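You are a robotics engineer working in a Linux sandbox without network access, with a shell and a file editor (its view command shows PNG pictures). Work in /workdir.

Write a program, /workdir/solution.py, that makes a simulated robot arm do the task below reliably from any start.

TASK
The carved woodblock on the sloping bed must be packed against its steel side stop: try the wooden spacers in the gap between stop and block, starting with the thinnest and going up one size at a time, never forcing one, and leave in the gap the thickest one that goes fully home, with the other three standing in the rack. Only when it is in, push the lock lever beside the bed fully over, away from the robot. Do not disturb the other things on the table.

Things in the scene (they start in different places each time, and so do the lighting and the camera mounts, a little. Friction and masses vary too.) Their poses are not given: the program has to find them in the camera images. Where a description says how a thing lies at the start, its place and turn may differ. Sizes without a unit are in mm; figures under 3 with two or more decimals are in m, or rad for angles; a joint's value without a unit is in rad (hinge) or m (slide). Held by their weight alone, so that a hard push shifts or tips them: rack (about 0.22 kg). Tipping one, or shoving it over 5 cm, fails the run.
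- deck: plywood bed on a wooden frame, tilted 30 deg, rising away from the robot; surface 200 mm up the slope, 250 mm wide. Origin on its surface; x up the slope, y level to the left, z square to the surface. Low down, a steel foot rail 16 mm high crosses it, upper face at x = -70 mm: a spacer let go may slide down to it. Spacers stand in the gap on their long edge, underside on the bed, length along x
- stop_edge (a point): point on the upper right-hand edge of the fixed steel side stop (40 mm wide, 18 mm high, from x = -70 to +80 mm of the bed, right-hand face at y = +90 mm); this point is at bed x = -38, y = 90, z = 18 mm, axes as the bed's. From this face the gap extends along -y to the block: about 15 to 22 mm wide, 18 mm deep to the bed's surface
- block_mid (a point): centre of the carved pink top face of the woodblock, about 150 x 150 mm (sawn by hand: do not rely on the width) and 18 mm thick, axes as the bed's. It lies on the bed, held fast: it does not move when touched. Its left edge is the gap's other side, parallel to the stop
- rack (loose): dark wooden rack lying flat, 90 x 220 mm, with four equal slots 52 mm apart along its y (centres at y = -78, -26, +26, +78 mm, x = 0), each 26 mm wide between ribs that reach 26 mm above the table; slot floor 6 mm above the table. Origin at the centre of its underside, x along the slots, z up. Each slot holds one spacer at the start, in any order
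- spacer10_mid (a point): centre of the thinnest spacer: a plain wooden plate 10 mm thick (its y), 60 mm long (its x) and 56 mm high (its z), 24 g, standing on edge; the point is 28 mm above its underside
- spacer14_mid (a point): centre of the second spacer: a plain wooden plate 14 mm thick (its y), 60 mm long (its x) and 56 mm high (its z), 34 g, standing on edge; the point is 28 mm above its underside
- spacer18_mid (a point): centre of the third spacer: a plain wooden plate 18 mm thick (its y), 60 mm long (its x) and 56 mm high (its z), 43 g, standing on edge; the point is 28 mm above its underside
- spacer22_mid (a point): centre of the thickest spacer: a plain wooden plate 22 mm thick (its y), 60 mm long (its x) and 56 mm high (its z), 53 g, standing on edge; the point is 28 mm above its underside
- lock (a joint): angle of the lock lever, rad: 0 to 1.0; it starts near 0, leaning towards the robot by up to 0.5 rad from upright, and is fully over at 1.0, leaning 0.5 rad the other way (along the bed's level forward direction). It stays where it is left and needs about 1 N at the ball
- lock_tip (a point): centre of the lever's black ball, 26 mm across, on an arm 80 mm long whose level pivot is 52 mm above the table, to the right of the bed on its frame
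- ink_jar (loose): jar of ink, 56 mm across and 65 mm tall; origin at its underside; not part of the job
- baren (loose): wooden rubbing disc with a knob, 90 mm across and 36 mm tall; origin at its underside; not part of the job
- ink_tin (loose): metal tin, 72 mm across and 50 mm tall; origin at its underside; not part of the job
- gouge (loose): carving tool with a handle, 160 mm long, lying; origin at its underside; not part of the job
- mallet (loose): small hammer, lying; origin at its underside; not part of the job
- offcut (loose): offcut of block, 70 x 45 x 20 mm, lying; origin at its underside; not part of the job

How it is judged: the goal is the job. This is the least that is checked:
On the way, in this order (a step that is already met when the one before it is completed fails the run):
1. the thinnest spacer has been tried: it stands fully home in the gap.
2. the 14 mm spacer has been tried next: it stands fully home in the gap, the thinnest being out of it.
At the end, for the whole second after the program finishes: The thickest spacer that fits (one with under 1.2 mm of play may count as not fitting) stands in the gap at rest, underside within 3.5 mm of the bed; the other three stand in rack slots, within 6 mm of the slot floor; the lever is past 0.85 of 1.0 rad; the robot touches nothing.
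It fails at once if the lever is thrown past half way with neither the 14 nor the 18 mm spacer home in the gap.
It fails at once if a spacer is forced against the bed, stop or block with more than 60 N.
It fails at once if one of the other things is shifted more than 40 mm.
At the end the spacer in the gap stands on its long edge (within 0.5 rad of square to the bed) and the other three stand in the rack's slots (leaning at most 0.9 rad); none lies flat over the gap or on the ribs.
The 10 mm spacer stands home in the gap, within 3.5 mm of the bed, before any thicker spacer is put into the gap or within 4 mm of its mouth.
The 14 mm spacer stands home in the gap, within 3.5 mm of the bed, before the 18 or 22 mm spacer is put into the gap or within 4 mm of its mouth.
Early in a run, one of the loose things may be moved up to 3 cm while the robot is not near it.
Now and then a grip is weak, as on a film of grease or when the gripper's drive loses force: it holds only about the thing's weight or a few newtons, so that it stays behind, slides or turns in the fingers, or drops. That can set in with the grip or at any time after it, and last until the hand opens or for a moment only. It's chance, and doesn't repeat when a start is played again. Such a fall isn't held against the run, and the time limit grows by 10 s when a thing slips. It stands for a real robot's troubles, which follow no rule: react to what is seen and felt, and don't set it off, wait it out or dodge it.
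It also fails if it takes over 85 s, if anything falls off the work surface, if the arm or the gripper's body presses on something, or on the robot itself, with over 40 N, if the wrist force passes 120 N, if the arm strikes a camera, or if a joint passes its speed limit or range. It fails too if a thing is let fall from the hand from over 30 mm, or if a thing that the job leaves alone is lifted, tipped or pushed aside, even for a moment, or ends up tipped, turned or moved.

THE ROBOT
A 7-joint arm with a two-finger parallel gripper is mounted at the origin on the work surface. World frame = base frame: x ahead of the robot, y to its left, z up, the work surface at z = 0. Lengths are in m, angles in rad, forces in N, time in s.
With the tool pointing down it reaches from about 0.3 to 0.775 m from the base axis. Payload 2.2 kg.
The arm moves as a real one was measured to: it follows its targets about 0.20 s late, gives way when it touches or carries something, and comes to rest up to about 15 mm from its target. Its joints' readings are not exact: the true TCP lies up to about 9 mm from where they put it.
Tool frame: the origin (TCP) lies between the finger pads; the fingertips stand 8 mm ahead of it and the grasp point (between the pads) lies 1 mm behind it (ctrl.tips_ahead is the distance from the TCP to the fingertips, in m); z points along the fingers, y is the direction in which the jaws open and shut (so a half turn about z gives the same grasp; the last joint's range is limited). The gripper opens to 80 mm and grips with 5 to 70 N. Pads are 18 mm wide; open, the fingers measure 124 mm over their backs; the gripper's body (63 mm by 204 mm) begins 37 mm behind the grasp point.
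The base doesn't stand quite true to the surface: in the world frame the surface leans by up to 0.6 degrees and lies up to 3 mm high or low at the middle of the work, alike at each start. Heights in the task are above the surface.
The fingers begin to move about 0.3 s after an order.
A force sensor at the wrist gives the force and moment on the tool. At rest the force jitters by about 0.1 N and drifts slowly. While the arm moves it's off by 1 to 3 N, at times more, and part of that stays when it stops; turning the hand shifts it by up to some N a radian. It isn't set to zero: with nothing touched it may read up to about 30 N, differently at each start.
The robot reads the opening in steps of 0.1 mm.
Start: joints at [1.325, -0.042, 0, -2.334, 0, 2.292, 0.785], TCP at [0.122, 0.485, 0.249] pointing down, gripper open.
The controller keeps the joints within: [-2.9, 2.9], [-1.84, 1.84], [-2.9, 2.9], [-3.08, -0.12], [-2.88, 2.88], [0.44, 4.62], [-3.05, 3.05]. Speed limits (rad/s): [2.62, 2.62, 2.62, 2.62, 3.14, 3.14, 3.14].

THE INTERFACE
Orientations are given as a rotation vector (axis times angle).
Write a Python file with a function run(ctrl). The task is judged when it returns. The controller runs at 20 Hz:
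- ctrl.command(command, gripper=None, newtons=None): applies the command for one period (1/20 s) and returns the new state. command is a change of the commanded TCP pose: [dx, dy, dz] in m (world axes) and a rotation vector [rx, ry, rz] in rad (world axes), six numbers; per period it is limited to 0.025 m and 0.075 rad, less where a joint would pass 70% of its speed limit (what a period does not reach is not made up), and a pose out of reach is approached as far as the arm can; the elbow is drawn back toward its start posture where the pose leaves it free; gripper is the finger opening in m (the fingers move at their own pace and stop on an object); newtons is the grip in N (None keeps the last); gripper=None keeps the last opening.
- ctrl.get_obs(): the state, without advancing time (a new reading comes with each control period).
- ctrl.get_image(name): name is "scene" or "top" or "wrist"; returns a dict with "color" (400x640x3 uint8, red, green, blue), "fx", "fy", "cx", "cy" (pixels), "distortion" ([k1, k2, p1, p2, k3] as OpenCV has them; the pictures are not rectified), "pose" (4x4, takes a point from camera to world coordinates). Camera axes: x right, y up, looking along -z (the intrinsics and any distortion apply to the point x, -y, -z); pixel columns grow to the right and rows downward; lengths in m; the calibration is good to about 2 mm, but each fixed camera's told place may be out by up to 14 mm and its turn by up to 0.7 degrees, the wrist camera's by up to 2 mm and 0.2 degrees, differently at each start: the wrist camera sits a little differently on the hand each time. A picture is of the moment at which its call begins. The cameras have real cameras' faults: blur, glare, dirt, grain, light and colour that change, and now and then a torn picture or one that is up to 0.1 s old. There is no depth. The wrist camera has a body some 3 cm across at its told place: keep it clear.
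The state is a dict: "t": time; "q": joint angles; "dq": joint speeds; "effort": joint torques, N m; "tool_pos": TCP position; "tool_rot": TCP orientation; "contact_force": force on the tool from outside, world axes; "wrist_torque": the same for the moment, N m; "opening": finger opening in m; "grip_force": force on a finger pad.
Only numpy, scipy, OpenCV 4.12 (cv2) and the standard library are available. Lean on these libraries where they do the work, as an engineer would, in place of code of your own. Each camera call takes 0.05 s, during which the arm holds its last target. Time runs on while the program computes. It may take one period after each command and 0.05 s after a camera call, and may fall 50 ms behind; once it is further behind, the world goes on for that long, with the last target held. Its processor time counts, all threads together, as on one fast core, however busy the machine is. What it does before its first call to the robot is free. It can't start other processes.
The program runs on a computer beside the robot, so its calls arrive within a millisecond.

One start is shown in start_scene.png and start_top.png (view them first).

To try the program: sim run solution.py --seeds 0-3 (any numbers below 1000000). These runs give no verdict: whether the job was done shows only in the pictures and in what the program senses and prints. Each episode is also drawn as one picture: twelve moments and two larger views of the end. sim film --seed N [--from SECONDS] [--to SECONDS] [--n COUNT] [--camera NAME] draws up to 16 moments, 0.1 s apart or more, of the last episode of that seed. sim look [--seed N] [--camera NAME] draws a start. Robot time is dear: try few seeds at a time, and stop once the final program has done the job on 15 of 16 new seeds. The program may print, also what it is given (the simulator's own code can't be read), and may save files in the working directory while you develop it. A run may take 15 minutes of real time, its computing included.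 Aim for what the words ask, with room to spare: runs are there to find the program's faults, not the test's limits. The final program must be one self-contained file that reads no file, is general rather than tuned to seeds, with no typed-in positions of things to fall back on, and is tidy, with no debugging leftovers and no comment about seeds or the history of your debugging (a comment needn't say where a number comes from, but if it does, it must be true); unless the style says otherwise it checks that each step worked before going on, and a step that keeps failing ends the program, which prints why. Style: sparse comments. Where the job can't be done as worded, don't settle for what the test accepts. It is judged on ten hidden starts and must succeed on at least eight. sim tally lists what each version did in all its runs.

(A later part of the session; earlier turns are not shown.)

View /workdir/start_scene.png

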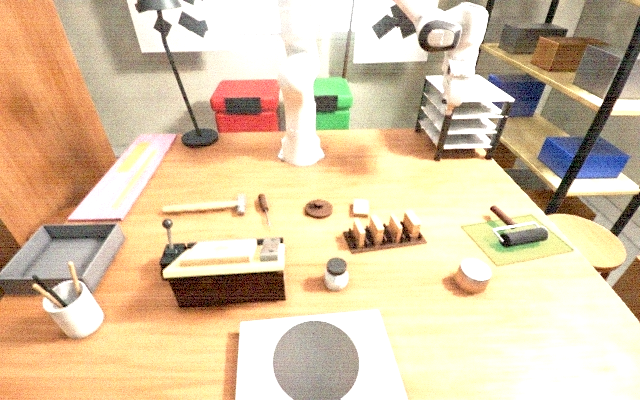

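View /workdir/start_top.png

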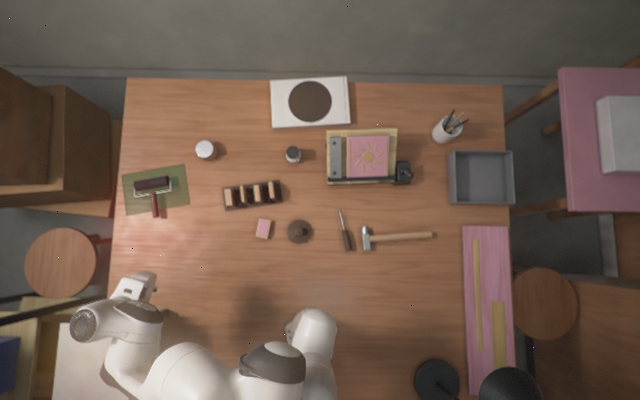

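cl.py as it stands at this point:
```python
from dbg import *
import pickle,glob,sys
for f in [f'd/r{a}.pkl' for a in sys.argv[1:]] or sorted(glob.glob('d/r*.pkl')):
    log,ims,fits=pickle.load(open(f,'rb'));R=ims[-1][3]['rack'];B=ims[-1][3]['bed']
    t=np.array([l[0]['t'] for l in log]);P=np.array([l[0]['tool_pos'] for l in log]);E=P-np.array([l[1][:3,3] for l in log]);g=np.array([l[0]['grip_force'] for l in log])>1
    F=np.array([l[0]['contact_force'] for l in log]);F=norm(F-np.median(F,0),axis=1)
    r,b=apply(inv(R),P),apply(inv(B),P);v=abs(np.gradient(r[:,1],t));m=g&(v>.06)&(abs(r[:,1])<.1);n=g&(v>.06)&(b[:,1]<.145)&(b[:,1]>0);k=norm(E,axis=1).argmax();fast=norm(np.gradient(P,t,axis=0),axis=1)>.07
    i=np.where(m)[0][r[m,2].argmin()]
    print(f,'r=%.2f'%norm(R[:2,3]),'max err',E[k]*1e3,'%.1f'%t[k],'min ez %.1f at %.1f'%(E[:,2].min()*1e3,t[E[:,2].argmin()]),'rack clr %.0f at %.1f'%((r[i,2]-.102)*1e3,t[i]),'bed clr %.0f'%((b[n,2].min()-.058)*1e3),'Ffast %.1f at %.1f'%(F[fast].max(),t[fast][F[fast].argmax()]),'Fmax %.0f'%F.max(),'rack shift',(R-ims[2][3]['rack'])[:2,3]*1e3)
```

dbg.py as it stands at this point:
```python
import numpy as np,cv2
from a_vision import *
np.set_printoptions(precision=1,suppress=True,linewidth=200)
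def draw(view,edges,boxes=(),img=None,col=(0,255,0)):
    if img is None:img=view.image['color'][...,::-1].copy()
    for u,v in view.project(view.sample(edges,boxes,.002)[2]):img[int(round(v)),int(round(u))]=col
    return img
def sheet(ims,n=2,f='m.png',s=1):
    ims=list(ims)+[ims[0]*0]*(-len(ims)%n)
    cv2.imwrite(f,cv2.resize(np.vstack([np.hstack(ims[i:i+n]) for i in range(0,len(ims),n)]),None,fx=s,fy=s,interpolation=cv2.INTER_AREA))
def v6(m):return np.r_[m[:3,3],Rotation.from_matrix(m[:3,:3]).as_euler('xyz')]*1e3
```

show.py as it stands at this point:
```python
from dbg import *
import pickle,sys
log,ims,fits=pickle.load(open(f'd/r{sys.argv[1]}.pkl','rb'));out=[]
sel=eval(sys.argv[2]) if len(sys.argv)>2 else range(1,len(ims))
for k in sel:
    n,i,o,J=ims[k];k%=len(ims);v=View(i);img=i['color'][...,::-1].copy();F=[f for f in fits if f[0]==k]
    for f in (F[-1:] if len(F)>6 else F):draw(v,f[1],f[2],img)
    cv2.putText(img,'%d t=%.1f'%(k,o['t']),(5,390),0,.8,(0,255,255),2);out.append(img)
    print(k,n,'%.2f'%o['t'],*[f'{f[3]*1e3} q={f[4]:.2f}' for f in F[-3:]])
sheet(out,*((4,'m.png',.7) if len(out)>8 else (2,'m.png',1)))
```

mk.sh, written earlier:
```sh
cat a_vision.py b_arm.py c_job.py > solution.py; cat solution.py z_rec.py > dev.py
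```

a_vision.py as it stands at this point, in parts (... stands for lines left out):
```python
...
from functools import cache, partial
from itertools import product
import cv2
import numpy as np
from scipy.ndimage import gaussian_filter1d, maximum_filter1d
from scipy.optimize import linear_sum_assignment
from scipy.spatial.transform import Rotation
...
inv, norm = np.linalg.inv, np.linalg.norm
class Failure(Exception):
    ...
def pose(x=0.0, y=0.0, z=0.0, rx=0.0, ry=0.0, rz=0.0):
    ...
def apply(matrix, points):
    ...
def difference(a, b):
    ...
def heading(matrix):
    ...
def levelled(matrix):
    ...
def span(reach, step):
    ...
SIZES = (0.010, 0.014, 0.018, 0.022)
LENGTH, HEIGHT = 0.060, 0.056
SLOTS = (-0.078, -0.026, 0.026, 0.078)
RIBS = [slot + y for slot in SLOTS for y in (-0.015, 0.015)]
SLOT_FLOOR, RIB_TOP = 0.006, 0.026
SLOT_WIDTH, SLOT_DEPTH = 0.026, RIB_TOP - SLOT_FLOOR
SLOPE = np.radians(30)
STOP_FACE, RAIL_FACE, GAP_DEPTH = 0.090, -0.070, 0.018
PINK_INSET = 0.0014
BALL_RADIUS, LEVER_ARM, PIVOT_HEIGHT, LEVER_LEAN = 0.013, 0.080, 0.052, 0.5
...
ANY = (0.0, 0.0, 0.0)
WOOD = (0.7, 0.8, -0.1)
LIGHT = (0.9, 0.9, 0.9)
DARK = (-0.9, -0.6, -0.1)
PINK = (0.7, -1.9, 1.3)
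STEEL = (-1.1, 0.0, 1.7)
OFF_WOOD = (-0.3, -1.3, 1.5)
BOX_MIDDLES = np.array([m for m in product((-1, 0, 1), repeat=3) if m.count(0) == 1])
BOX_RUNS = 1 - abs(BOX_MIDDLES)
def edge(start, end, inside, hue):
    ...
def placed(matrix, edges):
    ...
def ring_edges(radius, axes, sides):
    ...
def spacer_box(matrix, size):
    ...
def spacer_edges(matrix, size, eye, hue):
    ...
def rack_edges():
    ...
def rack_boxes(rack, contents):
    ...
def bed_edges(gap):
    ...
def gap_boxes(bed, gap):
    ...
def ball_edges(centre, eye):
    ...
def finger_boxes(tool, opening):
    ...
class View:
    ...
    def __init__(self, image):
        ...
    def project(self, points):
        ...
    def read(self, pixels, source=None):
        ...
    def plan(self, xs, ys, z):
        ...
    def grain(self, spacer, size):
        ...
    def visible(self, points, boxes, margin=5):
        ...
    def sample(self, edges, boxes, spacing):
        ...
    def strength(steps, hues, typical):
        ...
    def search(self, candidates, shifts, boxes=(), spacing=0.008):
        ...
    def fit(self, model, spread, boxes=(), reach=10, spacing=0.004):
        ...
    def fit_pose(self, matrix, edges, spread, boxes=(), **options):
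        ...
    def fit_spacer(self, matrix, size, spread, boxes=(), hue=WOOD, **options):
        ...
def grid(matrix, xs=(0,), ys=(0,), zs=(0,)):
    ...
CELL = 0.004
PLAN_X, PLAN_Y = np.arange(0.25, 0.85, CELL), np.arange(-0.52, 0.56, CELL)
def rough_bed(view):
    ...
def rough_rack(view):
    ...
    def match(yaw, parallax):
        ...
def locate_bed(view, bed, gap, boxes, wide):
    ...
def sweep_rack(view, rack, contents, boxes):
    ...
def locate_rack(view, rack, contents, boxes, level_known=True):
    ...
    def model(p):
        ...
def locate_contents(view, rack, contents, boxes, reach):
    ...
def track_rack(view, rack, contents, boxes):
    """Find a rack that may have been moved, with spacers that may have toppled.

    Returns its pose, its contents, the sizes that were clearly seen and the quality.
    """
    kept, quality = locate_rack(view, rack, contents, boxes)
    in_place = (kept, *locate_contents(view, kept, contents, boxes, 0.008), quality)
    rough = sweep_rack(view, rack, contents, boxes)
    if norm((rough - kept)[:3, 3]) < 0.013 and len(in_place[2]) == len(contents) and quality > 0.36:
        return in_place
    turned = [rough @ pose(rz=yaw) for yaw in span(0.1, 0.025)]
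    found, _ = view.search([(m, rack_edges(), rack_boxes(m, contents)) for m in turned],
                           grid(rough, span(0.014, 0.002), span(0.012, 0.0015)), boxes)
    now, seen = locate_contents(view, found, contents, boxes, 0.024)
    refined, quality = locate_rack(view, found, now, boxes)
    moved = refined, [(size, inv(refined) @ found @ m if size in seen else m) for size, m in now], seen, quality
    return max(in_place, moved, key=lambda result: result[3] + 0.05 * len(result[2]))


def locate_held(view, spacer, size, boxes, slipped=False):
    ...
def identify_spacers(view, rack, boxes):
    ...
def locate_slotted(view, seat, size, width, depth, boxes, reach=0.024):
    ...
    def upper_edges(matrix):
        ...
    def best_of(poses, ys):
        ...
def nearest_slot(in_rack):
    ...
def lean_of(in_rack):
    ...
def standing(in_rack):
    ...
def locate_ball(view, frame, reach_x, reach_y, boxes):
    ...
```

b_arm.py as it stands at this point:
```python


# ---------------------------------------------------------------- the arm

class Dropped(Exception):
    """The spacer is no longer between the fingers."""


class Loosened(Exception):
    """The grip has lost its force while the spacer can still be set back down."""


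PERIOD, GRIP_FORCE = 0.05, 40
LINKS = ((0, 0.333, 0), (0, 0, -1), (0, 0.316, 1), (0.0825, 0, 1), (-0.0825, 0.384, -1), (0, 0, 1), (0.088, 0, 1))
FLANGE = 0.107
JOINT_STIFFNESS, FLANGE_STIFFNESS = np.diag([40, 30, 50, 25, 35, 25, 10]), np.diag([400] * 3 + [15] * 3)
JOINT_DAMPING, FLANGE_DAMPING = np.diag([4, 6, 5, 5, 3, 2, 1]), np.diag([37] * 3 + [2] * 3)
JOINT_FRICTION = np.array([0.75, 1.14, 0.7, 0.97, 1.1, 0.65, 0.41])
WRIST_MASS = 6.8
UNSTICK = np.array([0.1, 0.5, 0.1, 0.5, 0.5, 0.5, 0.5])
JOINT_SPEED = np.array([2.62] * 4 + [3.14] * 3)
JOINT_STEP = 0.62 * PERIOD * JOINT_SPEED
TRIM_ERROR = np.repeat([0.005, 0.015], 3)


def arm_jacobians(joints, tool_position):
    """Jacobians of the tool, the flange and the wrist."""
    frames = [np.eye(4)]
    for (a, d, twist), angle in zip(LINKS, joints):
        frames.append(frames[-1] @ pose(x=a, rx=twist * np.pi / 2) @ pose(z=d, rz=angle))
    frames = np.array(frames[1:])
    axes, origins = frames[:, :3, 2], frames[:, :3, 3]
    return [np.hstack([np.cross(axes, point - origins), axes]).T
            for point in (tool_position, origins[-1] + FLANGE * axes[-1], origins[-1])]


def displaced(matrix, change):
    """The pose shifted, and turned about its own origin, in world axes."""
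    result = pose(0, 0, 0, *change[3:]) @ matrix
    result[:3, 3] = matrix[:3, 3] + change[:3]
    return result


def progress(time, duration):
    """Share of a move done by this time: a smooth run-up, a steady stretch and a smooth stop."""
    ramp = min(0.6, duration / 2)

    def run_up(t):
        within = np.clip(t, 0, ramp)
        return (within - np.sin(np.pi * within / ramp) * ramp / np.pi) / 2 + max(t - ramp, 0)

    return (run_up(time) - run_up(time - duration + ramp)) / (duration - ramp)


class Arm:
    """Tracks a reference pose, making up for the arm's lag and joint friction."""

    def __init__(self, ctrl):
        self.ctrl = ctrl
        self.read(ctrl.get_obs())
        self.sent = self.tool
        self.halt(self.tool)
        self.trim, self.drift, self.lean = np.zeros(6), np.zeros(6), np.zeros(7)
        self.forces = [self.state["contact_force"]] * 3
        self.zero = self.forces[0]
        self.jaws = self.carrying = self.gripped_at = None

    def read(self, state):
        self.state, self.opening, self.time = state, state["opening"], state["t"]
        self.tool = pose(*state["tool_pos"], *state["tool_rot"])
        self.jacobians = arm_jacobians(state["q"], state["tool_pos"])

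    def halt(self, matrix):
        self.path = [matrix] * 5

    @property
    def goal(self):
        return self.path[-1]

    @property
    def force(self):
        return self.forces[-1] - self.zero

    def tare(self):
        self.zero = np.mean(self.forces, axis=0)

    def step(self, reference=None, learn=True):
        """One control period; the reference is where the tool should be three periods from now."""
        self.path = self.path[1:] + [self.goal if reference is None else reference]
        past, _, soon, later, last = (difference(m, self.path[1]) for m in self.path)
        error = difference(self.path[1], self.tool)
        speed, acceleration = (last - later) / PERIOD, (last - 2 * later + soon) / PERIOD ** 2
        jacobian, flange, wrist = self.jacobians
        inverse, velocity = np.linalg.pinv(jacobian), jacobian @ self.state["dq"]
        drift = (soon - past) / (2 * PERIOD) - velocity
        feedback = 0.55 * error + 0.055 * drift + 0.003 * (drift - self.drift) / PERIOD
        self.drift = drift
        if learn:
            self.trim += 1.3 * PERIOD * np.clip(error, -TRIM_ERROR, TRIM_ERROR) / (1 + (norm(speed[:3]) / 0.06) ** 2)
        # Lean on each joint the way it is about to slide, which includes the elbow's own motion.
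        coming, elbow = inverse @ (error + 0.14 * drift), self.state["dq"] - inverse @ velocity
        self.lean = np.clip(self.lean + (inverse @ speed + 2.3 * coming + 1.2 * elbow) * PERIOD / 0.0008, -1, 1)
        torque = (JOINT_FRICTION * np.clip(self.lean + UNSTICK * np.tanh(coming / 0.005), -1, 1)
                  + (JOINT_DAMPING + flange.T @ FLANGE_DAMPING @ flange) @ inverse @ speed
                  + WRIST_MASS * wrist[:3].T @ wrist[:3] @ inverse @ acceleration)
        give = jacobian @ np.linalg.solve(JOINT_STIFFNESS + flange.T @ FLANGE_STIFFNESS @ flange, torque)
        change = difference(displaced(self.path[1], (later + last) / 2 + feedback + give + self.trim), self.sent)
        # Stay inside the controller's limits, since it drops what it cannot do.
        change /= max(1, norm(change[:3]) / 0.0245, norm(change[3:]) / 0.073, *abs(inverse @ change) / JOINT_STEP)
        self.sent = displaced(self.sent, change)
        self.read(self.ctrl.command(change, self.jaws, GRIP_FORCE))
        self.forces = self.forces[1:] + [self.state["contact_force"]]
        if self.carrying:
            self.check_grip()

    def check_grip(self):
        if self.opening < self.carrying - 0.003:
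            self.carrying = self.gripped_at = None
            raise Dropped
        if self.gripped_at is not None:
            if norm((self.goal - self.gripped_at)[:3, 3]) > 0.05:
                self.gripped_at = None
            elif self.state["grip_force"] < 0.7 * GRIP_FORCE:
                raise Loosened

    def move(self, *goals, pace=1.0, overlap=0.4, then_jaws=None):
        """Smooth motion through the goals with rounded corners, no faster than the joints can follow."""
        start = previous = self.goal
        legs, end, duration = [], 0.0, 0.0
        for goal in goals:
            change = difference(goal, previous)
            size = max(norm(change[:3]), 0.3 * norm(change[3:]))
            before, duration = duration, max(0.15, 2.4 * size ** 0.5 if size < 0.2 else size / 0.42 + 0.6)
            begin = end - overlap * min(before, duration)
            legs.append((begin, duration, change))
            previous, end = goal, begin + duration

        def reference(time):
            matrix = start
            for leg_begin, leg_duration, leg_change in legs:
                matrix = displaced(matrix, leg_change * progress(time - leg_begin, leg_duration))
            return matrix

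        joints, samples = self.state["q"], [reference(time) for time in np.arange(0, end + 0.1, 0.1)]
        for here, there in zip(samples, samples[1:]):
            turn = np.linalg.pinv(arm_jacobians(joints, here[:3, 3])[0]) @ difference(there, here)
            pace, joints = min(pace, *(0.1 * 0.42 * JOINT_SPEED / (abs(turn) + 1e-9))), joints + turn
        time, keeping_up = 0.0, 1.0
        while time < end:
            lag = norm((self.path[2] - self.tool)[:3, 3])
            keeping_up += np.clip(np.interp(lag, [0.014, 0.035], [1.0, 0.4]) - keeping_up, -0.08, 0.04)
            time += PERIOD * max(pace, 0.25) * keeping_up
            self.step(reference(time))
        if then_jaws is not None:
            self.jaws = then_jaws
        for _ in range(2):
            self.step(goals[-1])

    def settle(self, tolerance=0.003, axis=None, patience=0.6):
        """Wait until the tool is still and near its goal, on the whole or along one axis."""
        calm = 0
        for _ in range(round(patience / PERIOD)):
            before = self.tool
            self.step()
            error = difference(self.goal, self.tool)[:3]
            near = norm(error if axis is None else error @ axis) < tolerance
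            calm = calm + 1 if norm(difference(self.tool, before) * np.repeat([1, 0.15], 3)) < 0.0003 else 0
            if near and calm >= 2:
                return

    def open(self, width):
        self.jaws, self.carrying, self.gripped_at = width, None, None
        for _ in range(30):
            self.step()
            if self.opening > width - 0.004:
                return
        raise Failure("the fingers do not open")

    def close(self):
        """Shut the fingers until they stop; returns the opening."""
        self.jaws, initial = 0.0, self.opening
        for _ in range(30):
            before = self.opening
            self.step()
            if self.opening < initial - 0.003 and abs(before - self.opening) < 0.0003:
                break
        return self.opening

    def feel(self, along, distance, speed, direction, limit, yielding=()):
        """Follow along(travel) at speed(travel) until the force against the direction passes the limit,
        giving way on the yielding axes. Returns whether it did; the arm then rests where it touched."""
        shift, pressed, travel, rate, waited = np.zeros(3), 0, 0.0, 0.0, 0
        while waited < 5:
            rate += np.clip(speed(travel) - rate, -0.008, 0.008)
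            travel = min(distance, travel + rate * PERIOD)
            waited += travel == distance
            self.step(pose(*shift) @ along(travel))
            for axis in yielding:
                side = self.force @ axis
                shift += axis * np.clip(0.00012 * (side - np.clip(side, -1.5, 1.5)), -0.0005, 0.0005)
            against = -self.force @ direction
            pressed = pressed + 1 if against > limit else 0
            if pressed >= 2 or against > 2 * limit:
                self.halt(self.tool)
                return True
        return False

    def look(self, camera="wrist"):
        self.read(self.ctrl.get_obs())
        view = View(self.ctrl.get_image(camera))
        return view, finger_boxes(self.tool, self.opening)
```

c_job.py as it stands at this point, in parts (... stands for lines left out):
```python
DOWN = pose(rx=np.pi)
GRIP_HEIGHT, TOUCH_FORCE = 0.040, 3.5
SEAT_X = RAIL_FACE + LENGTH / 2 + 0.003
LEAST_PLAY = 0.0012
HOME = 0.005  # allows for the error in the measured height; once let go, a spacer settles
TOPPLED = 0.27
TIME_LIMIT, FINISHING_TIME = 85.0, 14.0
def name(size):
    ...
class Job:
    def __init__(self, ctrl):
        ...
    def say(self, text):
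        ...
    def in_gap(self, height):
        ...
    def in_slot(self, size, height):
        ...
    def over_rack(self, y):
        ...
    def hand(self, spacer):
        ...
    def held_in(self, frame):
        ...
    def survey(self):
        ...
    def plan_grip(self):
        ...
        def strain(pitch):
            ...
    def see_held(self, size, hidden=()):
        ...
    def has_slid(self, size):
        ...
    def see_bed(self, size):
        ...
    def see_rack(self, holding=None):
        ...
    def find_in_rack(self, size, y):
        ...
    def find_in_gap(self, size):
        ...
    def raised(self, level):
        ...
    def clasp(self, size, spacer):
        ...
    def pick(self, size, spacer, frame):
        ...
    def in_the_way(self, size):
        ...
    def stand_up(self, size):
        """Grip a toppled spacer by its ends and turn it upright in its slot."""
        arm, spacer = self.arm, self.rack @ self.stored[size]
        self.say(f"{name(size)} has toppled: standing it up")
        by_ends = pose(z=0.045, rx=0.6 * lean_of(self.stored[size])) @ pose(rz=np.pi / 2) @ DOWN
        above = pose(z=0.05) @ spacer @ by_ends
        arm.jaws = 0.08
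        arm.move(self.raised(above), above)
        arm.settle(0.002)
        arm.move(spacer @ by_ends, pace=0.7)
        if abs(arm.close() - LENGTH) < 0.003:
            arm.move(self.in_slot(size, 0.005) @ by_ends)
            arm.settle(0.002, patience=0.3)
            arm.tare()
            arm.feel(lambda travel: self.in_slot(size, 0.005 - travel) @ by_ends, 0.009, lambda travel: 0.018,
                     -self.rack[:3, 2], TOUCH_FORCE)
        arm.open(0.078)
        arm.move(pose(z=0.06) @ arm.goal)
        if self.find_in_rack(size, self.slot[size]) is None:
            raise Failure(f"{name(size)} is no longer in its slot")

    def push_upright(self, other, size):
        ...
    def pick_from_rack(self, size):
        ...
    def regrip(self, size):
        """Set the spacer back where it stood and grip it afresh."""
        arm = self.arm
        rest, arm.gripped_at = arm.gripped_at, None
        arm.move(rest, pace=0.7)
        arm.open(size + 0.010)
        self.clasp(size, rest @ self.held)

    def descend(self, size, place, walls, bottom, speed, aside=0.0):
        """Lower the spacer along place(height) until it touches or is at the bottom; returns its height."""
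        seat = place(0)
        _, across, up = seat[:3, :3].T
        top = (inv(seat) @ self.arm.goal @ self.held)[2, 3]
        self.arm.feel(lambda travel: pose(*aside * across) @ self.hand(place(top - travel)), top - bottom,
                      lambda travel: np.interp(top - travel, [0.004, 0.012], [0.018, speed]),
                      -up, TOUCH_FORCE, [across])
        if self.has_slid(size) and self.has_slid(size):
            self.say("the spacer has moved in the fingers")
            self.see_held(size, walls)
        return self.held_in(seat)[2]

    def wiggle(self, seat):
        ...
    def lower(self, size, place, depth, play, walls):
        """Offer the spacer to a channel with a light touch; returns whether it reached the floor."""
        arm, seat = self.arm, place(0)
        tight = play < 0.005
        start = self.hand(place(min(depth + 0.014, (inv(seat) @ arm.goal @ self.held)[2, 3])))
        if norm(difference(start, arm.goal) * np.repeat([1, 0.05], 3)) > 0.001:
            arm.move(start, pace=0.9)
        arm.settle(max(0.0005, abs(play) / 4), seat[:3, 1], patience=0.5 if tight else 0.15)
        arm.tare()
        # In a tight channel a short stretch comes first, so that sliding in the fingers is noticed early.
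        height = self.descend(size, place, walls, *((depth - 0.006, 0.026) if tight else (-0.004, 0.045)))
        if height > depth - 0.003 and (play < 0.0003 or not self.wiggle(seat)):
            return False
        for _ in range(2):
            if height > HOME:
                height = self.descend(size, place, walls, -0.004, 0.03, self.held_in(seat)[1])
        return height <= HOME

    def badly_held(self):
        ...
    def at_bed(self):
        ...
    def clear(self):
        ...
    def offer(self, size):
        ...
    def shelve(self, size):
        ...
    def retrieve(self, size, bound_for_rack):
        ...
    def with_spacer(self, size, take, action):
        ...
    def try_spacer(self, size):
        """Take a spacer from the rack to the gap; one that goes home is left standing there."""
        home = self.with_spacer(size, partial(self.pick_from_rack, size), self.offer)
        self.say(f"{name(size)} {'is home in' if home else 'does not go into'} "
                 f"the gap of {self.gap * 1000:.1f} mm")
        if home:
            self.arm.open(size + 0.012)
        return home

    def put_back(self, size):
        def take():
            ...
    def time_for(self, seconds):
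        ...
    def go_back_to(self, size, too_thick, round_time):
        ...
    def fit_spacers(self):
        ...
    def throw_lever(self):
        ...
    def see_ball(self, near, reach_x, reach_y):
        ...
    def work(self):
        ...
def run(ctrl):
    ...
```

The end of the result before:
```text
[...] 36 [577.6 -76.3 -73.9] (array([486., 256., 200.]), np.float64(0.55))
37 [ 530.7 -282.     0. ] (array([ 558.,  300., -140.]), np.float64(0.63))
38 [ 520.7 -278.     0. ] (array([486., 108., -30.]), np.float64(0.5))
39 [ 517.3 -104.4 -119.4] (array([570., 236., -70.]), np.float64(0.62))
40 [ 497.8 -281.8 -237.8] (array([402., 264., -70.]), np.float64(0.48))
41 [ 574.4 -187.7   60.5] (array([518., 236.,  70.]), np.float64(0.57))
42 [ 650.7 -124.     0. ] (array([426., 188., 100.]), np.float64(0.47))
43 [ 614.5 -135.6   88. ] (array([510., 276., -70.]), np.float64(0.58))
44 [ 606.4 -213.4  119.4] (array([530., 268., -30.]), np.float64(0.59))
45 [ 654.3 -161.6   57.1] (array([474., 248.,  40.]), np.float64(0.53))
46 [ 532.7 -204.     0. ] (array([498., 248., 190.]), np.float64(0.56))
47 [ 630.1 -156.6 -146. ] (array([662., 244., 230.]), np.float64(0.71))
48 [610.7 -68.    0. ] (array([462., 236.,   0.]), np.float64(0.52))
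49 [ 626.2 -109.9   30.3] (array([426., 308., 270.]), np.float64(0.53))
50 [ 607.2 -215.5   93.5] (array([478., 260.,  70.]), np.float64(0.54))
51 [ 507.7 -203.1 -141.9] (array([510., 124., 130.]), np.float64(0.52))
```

```bash
cd /workdir; mkdir -p d/old; mv d/r*.pkl d/old; for s in 32 34 39 47; do sim run dev.py --seeds $s | grep -v "1[14]\.[0-9 ]\] F"; done; python3 cl.py
```

```text
seed 32: ran (11.09 s, 0.39 s of it while the program computed)
  peaks (forces smoothed over 0.04 s; joint_speed as a share of its limit): {'wrist_N': 9.11, 'joint_speed': 0.44}
  printed:
    9.7417 turn action(size) if self.arm.carrying else None
               ~~~~~~^^^^^^
      File "/workdir/dev.py", line 1053, in offer
        if self.lower(size, self.in_gap, GAP_DEPTH, play, gap_boxes(self.bed, self.gap)):
           ~~~~~~~~~~^^^^^^^^^^^^^^^^^^^^^^^^^^^^^^^^^^^^^^^^^^^^^^^^^^^^^^^^^^^^^^^^^^^
      File "/workdir/dev.py", line 1015, in lower
        height = self.descend(size, place, walls, *((depth - 0.006, 0.026) if tight else (-0.004, 0.045)))
      File "/workdir/dev.py", line 1232, in _descend
        s.say(f"    {size*1e3:.0f} {'gap' if s.at_bed() else 'rack'} at {s.held_in(a[0](0))*1e3} F {s.arm.force@a[0](0)[:3,:3]} held {(difference(GRIP@s.held,np.eye(4))*1e3)[[0,1,2,4]]} g {s.arm.state['grip_force']:.0f}");return h
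                                                                                                                                                  ^^^^
    NameError: name 'GRIP' is not defined
    
    rec 11052
seed 32 drawn, picture: /workdir/pics/film_26_32.png
1 run
seed 34: ran (11.17 s, 0.33 s of it while the program computed)
  peaks (forces smoothed over 0.04 s; joint_speed as a share of its limit): {'wrist_N': 11.78, 'joint_speed': 0.4}
  printed:
    9.825 turn action(size) if self.arm.carrying else None
               ~~~~~~^^^^^^
      File "/workdir/dev.py", line 1053, in offer
        if self.lower(size, self.in_gap, GAP_DEPTH, play, gap_boxes(self.bed, self.gap)):
           ~~~~~~~~~~^^^^^^^^^^^^^^^^^^^^^^^^^^^^^^^^^^^^^^^^^^^^^^^^^^^^^^^^^^^^^^^^^^^
      File "/workdir/dev.py", line 1015, in lower
        height = self.descend(size, place, walls, *((depth - 0.006, 0.026) if tight else (-0.004, 0.045)))
      File "/workdir/dev.py", line 1232, in _descend
        s.say(f"    {size*1e3:.0f} {'gap' if s.at_bed() else 'rack'} at {s.held_in(a[0](0))*1e3} F {s.arm.force@a[0](0)[:3,:3]} held {(difference(GRIP@s.held,np.eye(4))*1e3)[[0,1,2,4]]} g {s.arm.state['grip_force']:.0f}");return h
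                                                                                                                                                  ^^^^
    NameError: name 'GRIP' is not defined
    
    rec 83970
seed 34 drawn, picture: /workdir/pics/film_27_34.png
1 run
seed 39: ran (11.07 s, 0.38 s of it while the program computed)
  peaks (forces smoothed over 0.04 s; joint_speed as a share of its limit): {'wrist_N': 12.76, 'joint_speed': 0.41}
  printed:
    9.725 turn action(size) if self.arm.carrying else None
               ~~~~~~^^^^^^
      File "/workdir/dev.py", line 1053, in offer
        if self.lower(size, self.in_gap, GAP_DEPTH, play, gap_boxes(self.bed, self.gap)):
           ~~~~~~~~~~^^^^^^^^^^^^^^^^^^^^^^^^^^^^^^^^^^^^^^^^^^^^^^^^^^^^^^^^^^^^^^^^^^^
      File "/workdir/dev.py", line 1015, in lower
        height = self.descend(size, place, walls, *((depth - 0.006, 0.026) if tight else (-0.004, 0.045)))
      File "/workdir/dev.py", line 1232, in _descend
        s.say(f"    {size*1e3:.0f} {'gap' if s.at_bed() else 'rack'} at {s.held_in(a[0](0))*1e3} F {s.arm.force@a[0](0)[:3,:3]} held {(difference(GRIP@s.held,np.eye(4))*1e3)[[0,1,2,4]]} g {s.arm.state['grip_force']:.0f}");return h
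                                                                                                                                                  ^^^^
    NameError: name 'GRIP' is not defined
    
    rec 98668
seed 39 drawn, picture: /workdir/pics/film_28_39.png
1 run
seed 47: ran (12.6 s, 0.25 s of it while the program computed)
  peaks (forces smoothed over 0.04 s; joint_speed as a share of its limit): {'wrist_N': 9.76, 'joint_speed': 0.48}
  printed:
      4.8 s  the grip has gone weak: gripping afresh
    11.25 turn action(size) if self.arm.carrying else None
               ~~~~~~^^^^^^
      File "/workdir/dev.py", line 1053, in offer
        if self.lower(size, self.in_gap, GAP_DEPTH, play, gap_boxes(self.bed, self.gap)):
           ~~~~~~~~~~^^^^^^^^^^^^^^^^^^^^^^^^^^^^^^^^^^^^^^^^^^^^^^^^^^^^^^^^^^^^^^^^^^^
      File "/workdir/dev.py", line 1015, in lower
        height = self.descend(size, place, walls, *((depth - 0.006, 0.026) if tight else (-0.004, 0.045)))
      File "/workdir/dev.py", line 1232, in _descend
        s.say(f"    {size*1e3:.0f} {'gap' if s.at_bed() else 'rack'} at {s.held_in(a[0](0))*1e3} F {s.arm.force@a[0](0)[:3,:3]} held {(difference(GRIP@s.held,np.eye(4))*1e3)[[0,1,2,4]]} g {s.arm.state['grip_force']:.0f}");return h
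                                                                                                                                                  ^^^^
    NameError: name 'GRIP' is not defined
    
    rec 15823
seed 47 drawn, picture: /workdir/pics/film_29_47.png
1 run
d/r11052.pkl r=0.69 max err [ 6.  -5.8 -1.4] 5.8 min ez -3.5 at 1.9 rack clr 10 at 5.4 bed clr 65 Ffast 4.5 at 0.6 Fmax 10 rack shift [0. 0.]
d/r15823.pkl r=0.69 max err [ 6.7 -3.7  0.5] 7.2 min ez -3.9 at 2.1 rack clr 7 at 6.8 bed clr 56 Ffast 3.8 at 0.7 Fmax 14 rack shift [0. 0.]
d/r83970.pkl r=0.58 max err [ 6.8 -5.3  0.7] 5.5 min ez -3.2 at 1.9 rack clr 7 at 5.0 bed clr 46 Ffast 3.8 at 1.4 Fmax 12 rack shift [0. 0.]
d/r98668.pkl r=0.61 max err [ 6.1 -3.8 -0.1] 5.8 min ez -3.5 at 1.9 rack clr 13 at 5.4 bed clr 37 Ffast 4.9 at 6.0 Fmax 10 rack shift [0. 0.]
```

```bash
cd /workdir; sed -i 's/GRIP@s.held/s.planned_grip@s.held/' z_rec.py; sh mk.sh; wc -l a_vision.py b_arm.py c_job.py; grep -h "^def \|^    def " solution.py | sort | uniq -d; sim run dev.py --seeds 32 > o.txt; grep -v "1[14]\.[0-9 ]\] F" o.txt; grep -q Error o.txt || for s in 34 39; do sim run dev.py --seeds $s | grep -v "1[14]\.[0-9 ]\] F"; done; python3 cl.py
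```

```text
  515 a_vision.py
  211 b_arm.py
  479 c_job.py
 1205 total
    def __init__(self, ctrl):
seed 32: ran (61.68 s, 1.43 s of it while the program computed)
  peaks (forces smoothed over 0.04 s; joint_speed as a share of its limit): {'wrist_N': 10.71, 'joint_speed': 0.46}
  printed:
      9.9 s      10 gap at [0.4 1.  1.1] F [-1.5  2.8  9.4] held [ -0.8   0.3  -0.8 -25.7] g 40
      9.9 s  the 10 mm spacer is home in the gap of 15.8 mm
     16.2 s      10 rack at [ 0.5  0.3 -1.1] F [-0.5 -0.4  3.4] held [ -4.    0.6  -0.7 -43.4] g 40
     24.5 s      14 gap at [0.4 0.3 2.9] F [-3.2  2.4  7.7] held [-2.1  0.8  1.4 -9. ] g 40
     24.5 s  the 14 mm spacer is home in the gap of 16.0 mm
     30.7 s  the spacer has moved in the fingers
     30.7 s      14 rack at [ 2.3 -0.5  0.2] F [-0.6 -0.   5.1] held [ -3.4   0.3  -2.8 -70.1] g 40
     38.0 s      18 gap at [-0.5  0.  20.3] F [-2.9  0.6 12.5] held [ -2.9   0.4  -0.4 -25.7] g 40
     38.0 s  the 18 mm spacer does not go into the gap of 16.1 mm
     43.5 s      18 rack at [ 0.7  0.3 -0.1] F [-1.1 -0.6  4.8] held [ -2.9   0.5  -0.2 -13.7] g 40
     52.8 s      14 gap at [0.2 0.4 3.1] F [-4.4  0.9 12.8] held [ -1.2   0.8   1.3 -11.7] g 40
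     52.8 s  the 14 mm spacer is home in the gap of 16.2 mm
     60.3 s  done: the 14 mm spacer is in and the lever is over
    rec 11052
seed 32 drawn, picture: /workdir/pics/film_30_32.png
1 run
seed 34: ran (52.04 s, 0.94 s of it while the program computed)
  peaks (forces smoothed over 0.04 s; joint_speed as a share of its limit): {'wrist_N': 13.64, 'joint_speed': 0.45}
  printed:
     10.0 s      10 gap at [0.3 0.1 1. ] F [-1.   2.3 11.5] held [ -1.7   1.1   0.5 -21.7] g 40
     10.0 s  the 10 mm spacer is home in the gap of 20.1 mm
     11.3 s  the grip has gone weak: gripping afresh
     17.9 s      10 rack at [ 0.2 -0.  -0.9] F [-2.9 -0.3  7.9] held [ -3.7   1.    1.2 -50.6] g 40
     25.2 s      14 gap at [0.2 0.5 1.1] F [-0.8  2.1 10.4] held [ -2.3   1.2  -0.7 -10.2] g 40
     25.2 s  the 14 mm spacer is home in the gap of 20.2 mm
     26.4 s  the grip has gone weak: gripping afresh
     32.9 s      14 rack at [-0.5 -0.2 -1.6] F [-3.5 -0.4  8.1] held [ -5.9   1.   -1.6 -34.9] g 40
     36.1 s  the grip has gone weak: gripping afresh
     42.9 s      18 gap at [-0.4  0.6  0.9] F [-1.6  2.3 11.8] held [ -3.1   1.1  -0.5 -18.5] g 40
     42.9 s  the 18 mm spacer is home in the gap of 20.2 mm
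     43.4 s  no time to try the 22 mm spacer, which the camera shows to be too thick
     50.7 s  done: the 18 mm spacer is in and the lever is over
    rec 83970
seed 34 drawn, picture: /workdir/pics/film_31_34.png
1 run
seed 39: ran (62.88 s, 1.48 s of it while the program computed)
  peaks (forces smoothed over 0.04 s; joint_speed as a share of its limit): {'wrist_N': 13.07, 'joint_speed': 0.45}
  printed:
      5.0 s  the grip has gone weak: gripping afresh
     11.3 s      10 gap at [0.6 0.3 1.1] F [-2.1  1.4 13.1] held [-1.5 -0.7 -0.3 -7.8] g 40
     11.3 s  the 10 mm spacer is home in the gap of 17.3 mm
     17.9 s      10 rack at [ 0.8  0.5 -0.6] F [-0.5 -0.3  4.5] held [ -5.7  -0.6  -0.2 -19. ] g 40
     25.9 s  the spacer has moved in the fingers
     25.9 s      14 gap at [-0.5  0.6  1.7] F [-0.4  2.5 24.6] held [-2.3 -0.1  2.6  5.8] g 40
     25.9 s  the 14 mm spacer is home in the gap of 17.5 mm
     32.2 s      14 rack at [ 0.5  0.4 -0.4] F [-1.2 -1.   4.6] held [ -5.4  -0.7   2.1 -10.5] g 40
     39.2 s      18 gap at [-0.3  0.4 19.1] F [-1.  -0.9 11.7] held [-1.8 -0.6  0.1 -5.4] g 40
     39.2 s  the 18 mm spacer does not go into the gap of 17.5 mm
     44.7 s      18 rack at [ 0.9  0.2 -0.2] F [-0.7 -0.9  4.8] held [ -1.7  -0.6  -0.2 -17.8] g 40
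     53.8 s      14 gap at [0.5 0.5 2.2] F [ 1.   1.  11.2] held [-0.7 -0.1  1.3  2.6] g 40
     53.8 s  the 14 mm spacer is home in the gap of 17.5 mm
     61.5 s  done: the 14 mm spacer is in and the lever is over
    rec 98668
seed 39 drawn, picture: /workdir/pics/film_32_39.png
1 run
d/r11052.pkl r=0.69 max err [ 5.9 -5.1 -2. ] 5.8 min ez -4.0 at 19.9 rack clr 6 at 33.9 bed clr 36 Ffast 4.6 at 55.4 Fmax 13 rack shift [0.2 0.6]
d/r15823.pkl r=0.69 max err [ 6.7 -3.7  0.5] 7.2 min ez -3.9 at 2.1 rack clr 7 at 6.8 bed clr 56 Ffast 3.8 at 0.7 Fmax 14 rack shift [0. 0.]
d/r83970.pkl r=0.58 max err [ 6.9 -5.3  0.7] 5.7 min ez -4.0 at 13.2 rack clr 7 at 5.2 bed clr 17 Ffast 4.1 at 5.9 Fmax 20 rack shift [ 2.5 -1.6]
d/r98668.pkl r=0.61 max err [ 6.4 -4.3  1.6] 7.5 min ez -3.8 at 46.1 rack clr 5 at 6.9 bed clr 28 Ffast 4.0 at 0.5 Fmax 25 rack shift [ 0.5 -1.1]
```

```bash
cd /workdir; python3 -c "
from dbg import *
import pickle
log,ims,_=pickle.load(open('d/r98668.pkl','rb'));prev=None;t0=0
for a,b in zip(log,log[1:]):
    t=b[0]['t']
    v=norm((b[1]-a[1])[:3,3])/.05;s='LOOK' if t-a[0]['t']>.07 else 'jaw' if abs(b[0]['opening']-a[0]['opening'])>4e-4 and v<.002 else 'still' if v<.002 else 'slow' if v<.05 else 'fast'
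    if s!=prev:
        if 11<t<32.5 or t>53:print('%s %.2f |'%(prev,a[0]['t']-t0),end='\n' if prev=='jaw' else ' ')
        prev,t0=s,a[0]['t']
"; cat > t9.py <<'E'
from dbg import *
import pickle,cProfile,pstats
log,ims,fits=pickle.load(open('d/r98668.pkl','rb'));k=[x[0] for x in fits if len(x[3])>=12 and x[0]>1][0];n,i,o,J=ims[k];T=pose(*o['tool_pos'],*o['tool_rot']);b=finger_boxes(T,.01);H=T@ims[k+1][3]['held']
def f():v=View(i);locate_held(v,H,.01,b);track_rack(v,J['rack'],list(J['stored'].items()),b+[spacer_box(H,.013)])
f();cProfile.run('f()','/tmp/p');pstats.Stats('/tmp/p').sort_stats('cumtime').print_stats(16)
E
OMP_NUM_THREADS=1 python3 t9.py | cut -c1-130
```

```text
slow 1.00 | LOOK 0.10 | still 0.25 | jaw 0.25 |
still 0.20 | jaw 0.20 |
still 0.20 | slow 0.15 | fast 1.75 | slow 0.20 | still 0.35 | LOOK 0.36 | still 0.05 | slow 0.10 | fast 0.70 | slow 0.10 | still 0.30 | slow 1.25 | still 0.10 | LOOK 0.10 | still 0.25 | jaw 0.25 |
slow 0.10 | fast 0.35 | slow 0.05 | fast 0.45 | slow 0.05 | fast 0.35 | slow 0.10 | still 0.25 | jaw 0.25 |
still 0.20 | slow 0.15 | fast 2.20 | slow 0.10 | still 0.40 | LOOK 0.10 | still 0.05 | slow 0.15 | still 0.30 | slow 0.85 | still 0.10 | LOOK 0.10 | still 0.05 | slow 0.65 | LOOK 0.20 | still 0.25 | jaw 0.25 |
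still 0.20 | jaw 0.20 |
still 0.20 | slow 0.15 | fast 1.75 | slow 0.20 | still 0.35 | LOOK 0.33 | still 0.05 | slow 0.10 | fast 0.60 | slow 0.10 | still 0.25 | slow 1.20 | LOOK 0.10 | slow 0.85 | still 0.10 | LOOK 0.10 | still 0.05 | slow 0.50 | LOOK 0.10 | still 0.25 | jaw 0.25 |
slow 0.10 | fast 0.35 | slow 0.10 | still 0.35 | LOOK 0.10 | still 0.05 | slow 0.10 | fast 0.95 | slow 0.10 | still 0.35 | LOOK 0.10 | still 0.05 | slow 0.10 | fast 0.65 | slow 0.05 | still 0.35 | slow 0.30 | fast 0.85 | slow 0.75 | fast 0.05 | still 0.05 | slow 0.05 | fast 0.85 | slow 0.05 | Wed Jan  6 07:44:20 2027    /tmp/p

         32834 function calls in 0.274 seconds

   Ordered by: cumulative time
   List reduced from 214 to 16 due to restriction <16>

   ncalls  tottime  percall  cumtime  percall filename:lineno(function)
        1    0.000    0.000    0.274    0.274 {built-in method builtins.exec}
        1    0.000    0.000    0.274    0.274 <string>:1(<module>)
        1    0.000    0.000    0.273    0.273 /workdir/t9.py:4(f)
        1    0.000    0.000    0.249    0.249 /workdir/a_vision.py:429(track_rack)
        1    0.048    0.048    0.160    0.160 /workdir/a_vision.py:372(sweep_rack)
      383    0.048    0.000    0.103    0.000 /workdir/a_vision.py:170(project)
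        8    0.005    0.001    0.055    0.007 /workdir/a_vision.py:233(search)
        1    0.000    0.000    0.047    0.047 /workdir/a_vision.py:415(locate_contents)
        3    0.000    0.000    0.046    0.015 /workdir/a_vision.py:476(locate_slotted)
        9    0.013    0.001    0.046    0.005 /workdir/a_vision.py:252(fit)
        6    0.000    0.000    0.045    0.008 /workdir/a_vision.py:482(best_of)
      729    0.043    0.000    0.043    0.000 /workdir/a_vision.py:29(apply)
        1    0.000    0.000    0.042    0.042 /workdir/a_vision.py:398(locate_rack)
        8    0.000    0.000    0.032    0.004 /workdir/a_vision.py:293(fit_pose)
       69    0.006    0.000    0.029    0.000 /workdir/a_vision.py:210(sample)
      203    0.000    0.000    0.029    0.000 /workdir/a_vision.py:179(read)
```

```bash
cd /workdir; python3 - <<'E'
s=open('a_vision.py').read()
s=s.replace('''    rough = sweep_rack(view, rack, contents, boxes)
    if norm((rough - kept)[:3, 3]) < 0.013 and len(in_place[2]) == len(contents) and quality > 0.36:
        return in_place
''','''    if norm((kept - rack)[:3, 3]) < 0.005 and len(in_place[2]) == len(contents) and quality > 0.38:
        return in_place
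    rough = sweep_rack(view, rack, contents, boxes)
''')
open('a_vision.py','w').write(s)
s=open('b_arm.py').read()
s=s.replace("-0.008, 0.008)","-0.01, 0.01)").replace("width - 0.004","width - 0.007")
s=s.replace('''        self.jaws, initial = 0.0, self.opening
        for _ in range(30):
            before = self.opening
            self.step()
            if self.opening < initial''','''        self.jaws, widest = 0.0, 0.0
        for _ in range(30):
            before, widest = self.opening, max(widest, self.opening)
            self.step()
            if self.opening < widest''')
open('b_arm.py','w').write(s)
s=open('c_job.py').read()
s=s.replace("(-0.004, 0.045)","(-0.004, 0.055)").replace("[0.004, 0.012], [0.018","[0.005, 0.014], [0.018").replace("0.5 if tight else 0.15","0.5 if tight else 0.1").replace("arm.open(size + 0.010)","arm.open(size + 0.012)").replace("arm.open(0.078)","arm.open(0.08)")
open('c_job.py','w').write(s)
E
sh mk.sh; cat > f_drop.py <<'E'
# stand-ins for faults: spacer left behind in the rack and in the gap; a neighbour toppled towards the slot
_c=Job.clasp;_n=[0]
def _clasp(s,size,sp):
    _c(s,size,sp);_n[0]+=1
    key=(size,s.at_bed())
    if key in ((.01,False),(.01,True)) and key not in s.__dict__.setdefault('seen_',[]):
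        s.seen_.append(key);a=s.arm;g=s.clear();a.gripped_at=None;a.move(pose(*(g-a.goal)[:3,3]*.12)@a.goal);a.open(size+.014);a.move(g);a.jaws=0.;a.carrying=size
        for _ in range(20):a.step()
Job.clasp=_clasp
_s=Job.shelve
def _shelve(s,size):
    if size==.014 and not hasattr(s,'did'):
        s.did=1;a=s.arm;a.move(s.clear(),s.hand(s.over_rack(0)),overlap=.6);s.see_rack(size)
        o=.01;d=np.sign(s.slot[size]-s.slot[o]);y=s.stored[o][1,3]
        P=lambda yy,z:s.hand(s.rack@pose(0,y+d*yy,z))
        a.move(P(-.022,.085),P(-.022,.05),overlap=.1);a.move(P(.004,.05),pace=.5);a.move(P(0,.09));s.say('toppled')
        _s(s,size);s.find_in_rack(size,0);raise Failure('test over '+str({k:round(lean_of(m),2) for k,m in s.stored.items()}))
    return _s(s,size)
Job.shelve=_shelve
E
cat dev.py f_drop.py > drop.py; sim run drop.py --seeds 2 | grep -v "1[14]\.[0-9 ]\] F"; python3 show.py 90913 >/dev/null
```

View /workdir/m.png

```text
seed 2: ran (46.54 s, 1.14 s of it while the program computed)
  peaks (forces smoothed over 0.04 s; joint_speed as a share of its limit): {'wrist_N': 9.37, 'joint_speed': 0.35}
  printed:
      6.6 s  the spacer is not in the fingers: looking for it
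     14.4 s      10 gap at [-0.3  0.6  0.4] F [-1.4  1.3 10.2] held [ -1.7  -0.2   0.4 -16.3] g 40
     14.4 s  the 10 mm spacer is home in the gap of 21.3 mm
     17.4 s  the spacer is not in the fingers: looking for it
     24.4 s      10 rack at [0.2 0.7 0.4] F [-1.6 -0.8  6.6] held [ 0.7 -0.2  0.7 -9.2] g 40
     31.2 s      14 gap at [0.3 1.3 1.2] F [ 1.3  4.2 20. ] held [-2.   0.2  2.  -8.8] g 40
     31.2 s  the 14 mm spacer is home in the gap of 21.4 mm
     37.3 s  toppled
     38.1 s  the 10 mm spacer has toppled: pushing it upright
     43.2 s      14 rack at [ 0.1 -0.1  0.8] F [-1.8 -0.7  7.7] held [ -6.3  -0.4   0.6 -39. ] g 40
     45.1 s  stopped: test over {0.022: np.float64(0.01), 0.018: np.float64(0.01), 0.01: np.float64(0.02), 0.014: np.float64(0.01)}
    rec 90913
seed 2 drawn, picture: /workdir/pics/film_33_2.png
1 run
```

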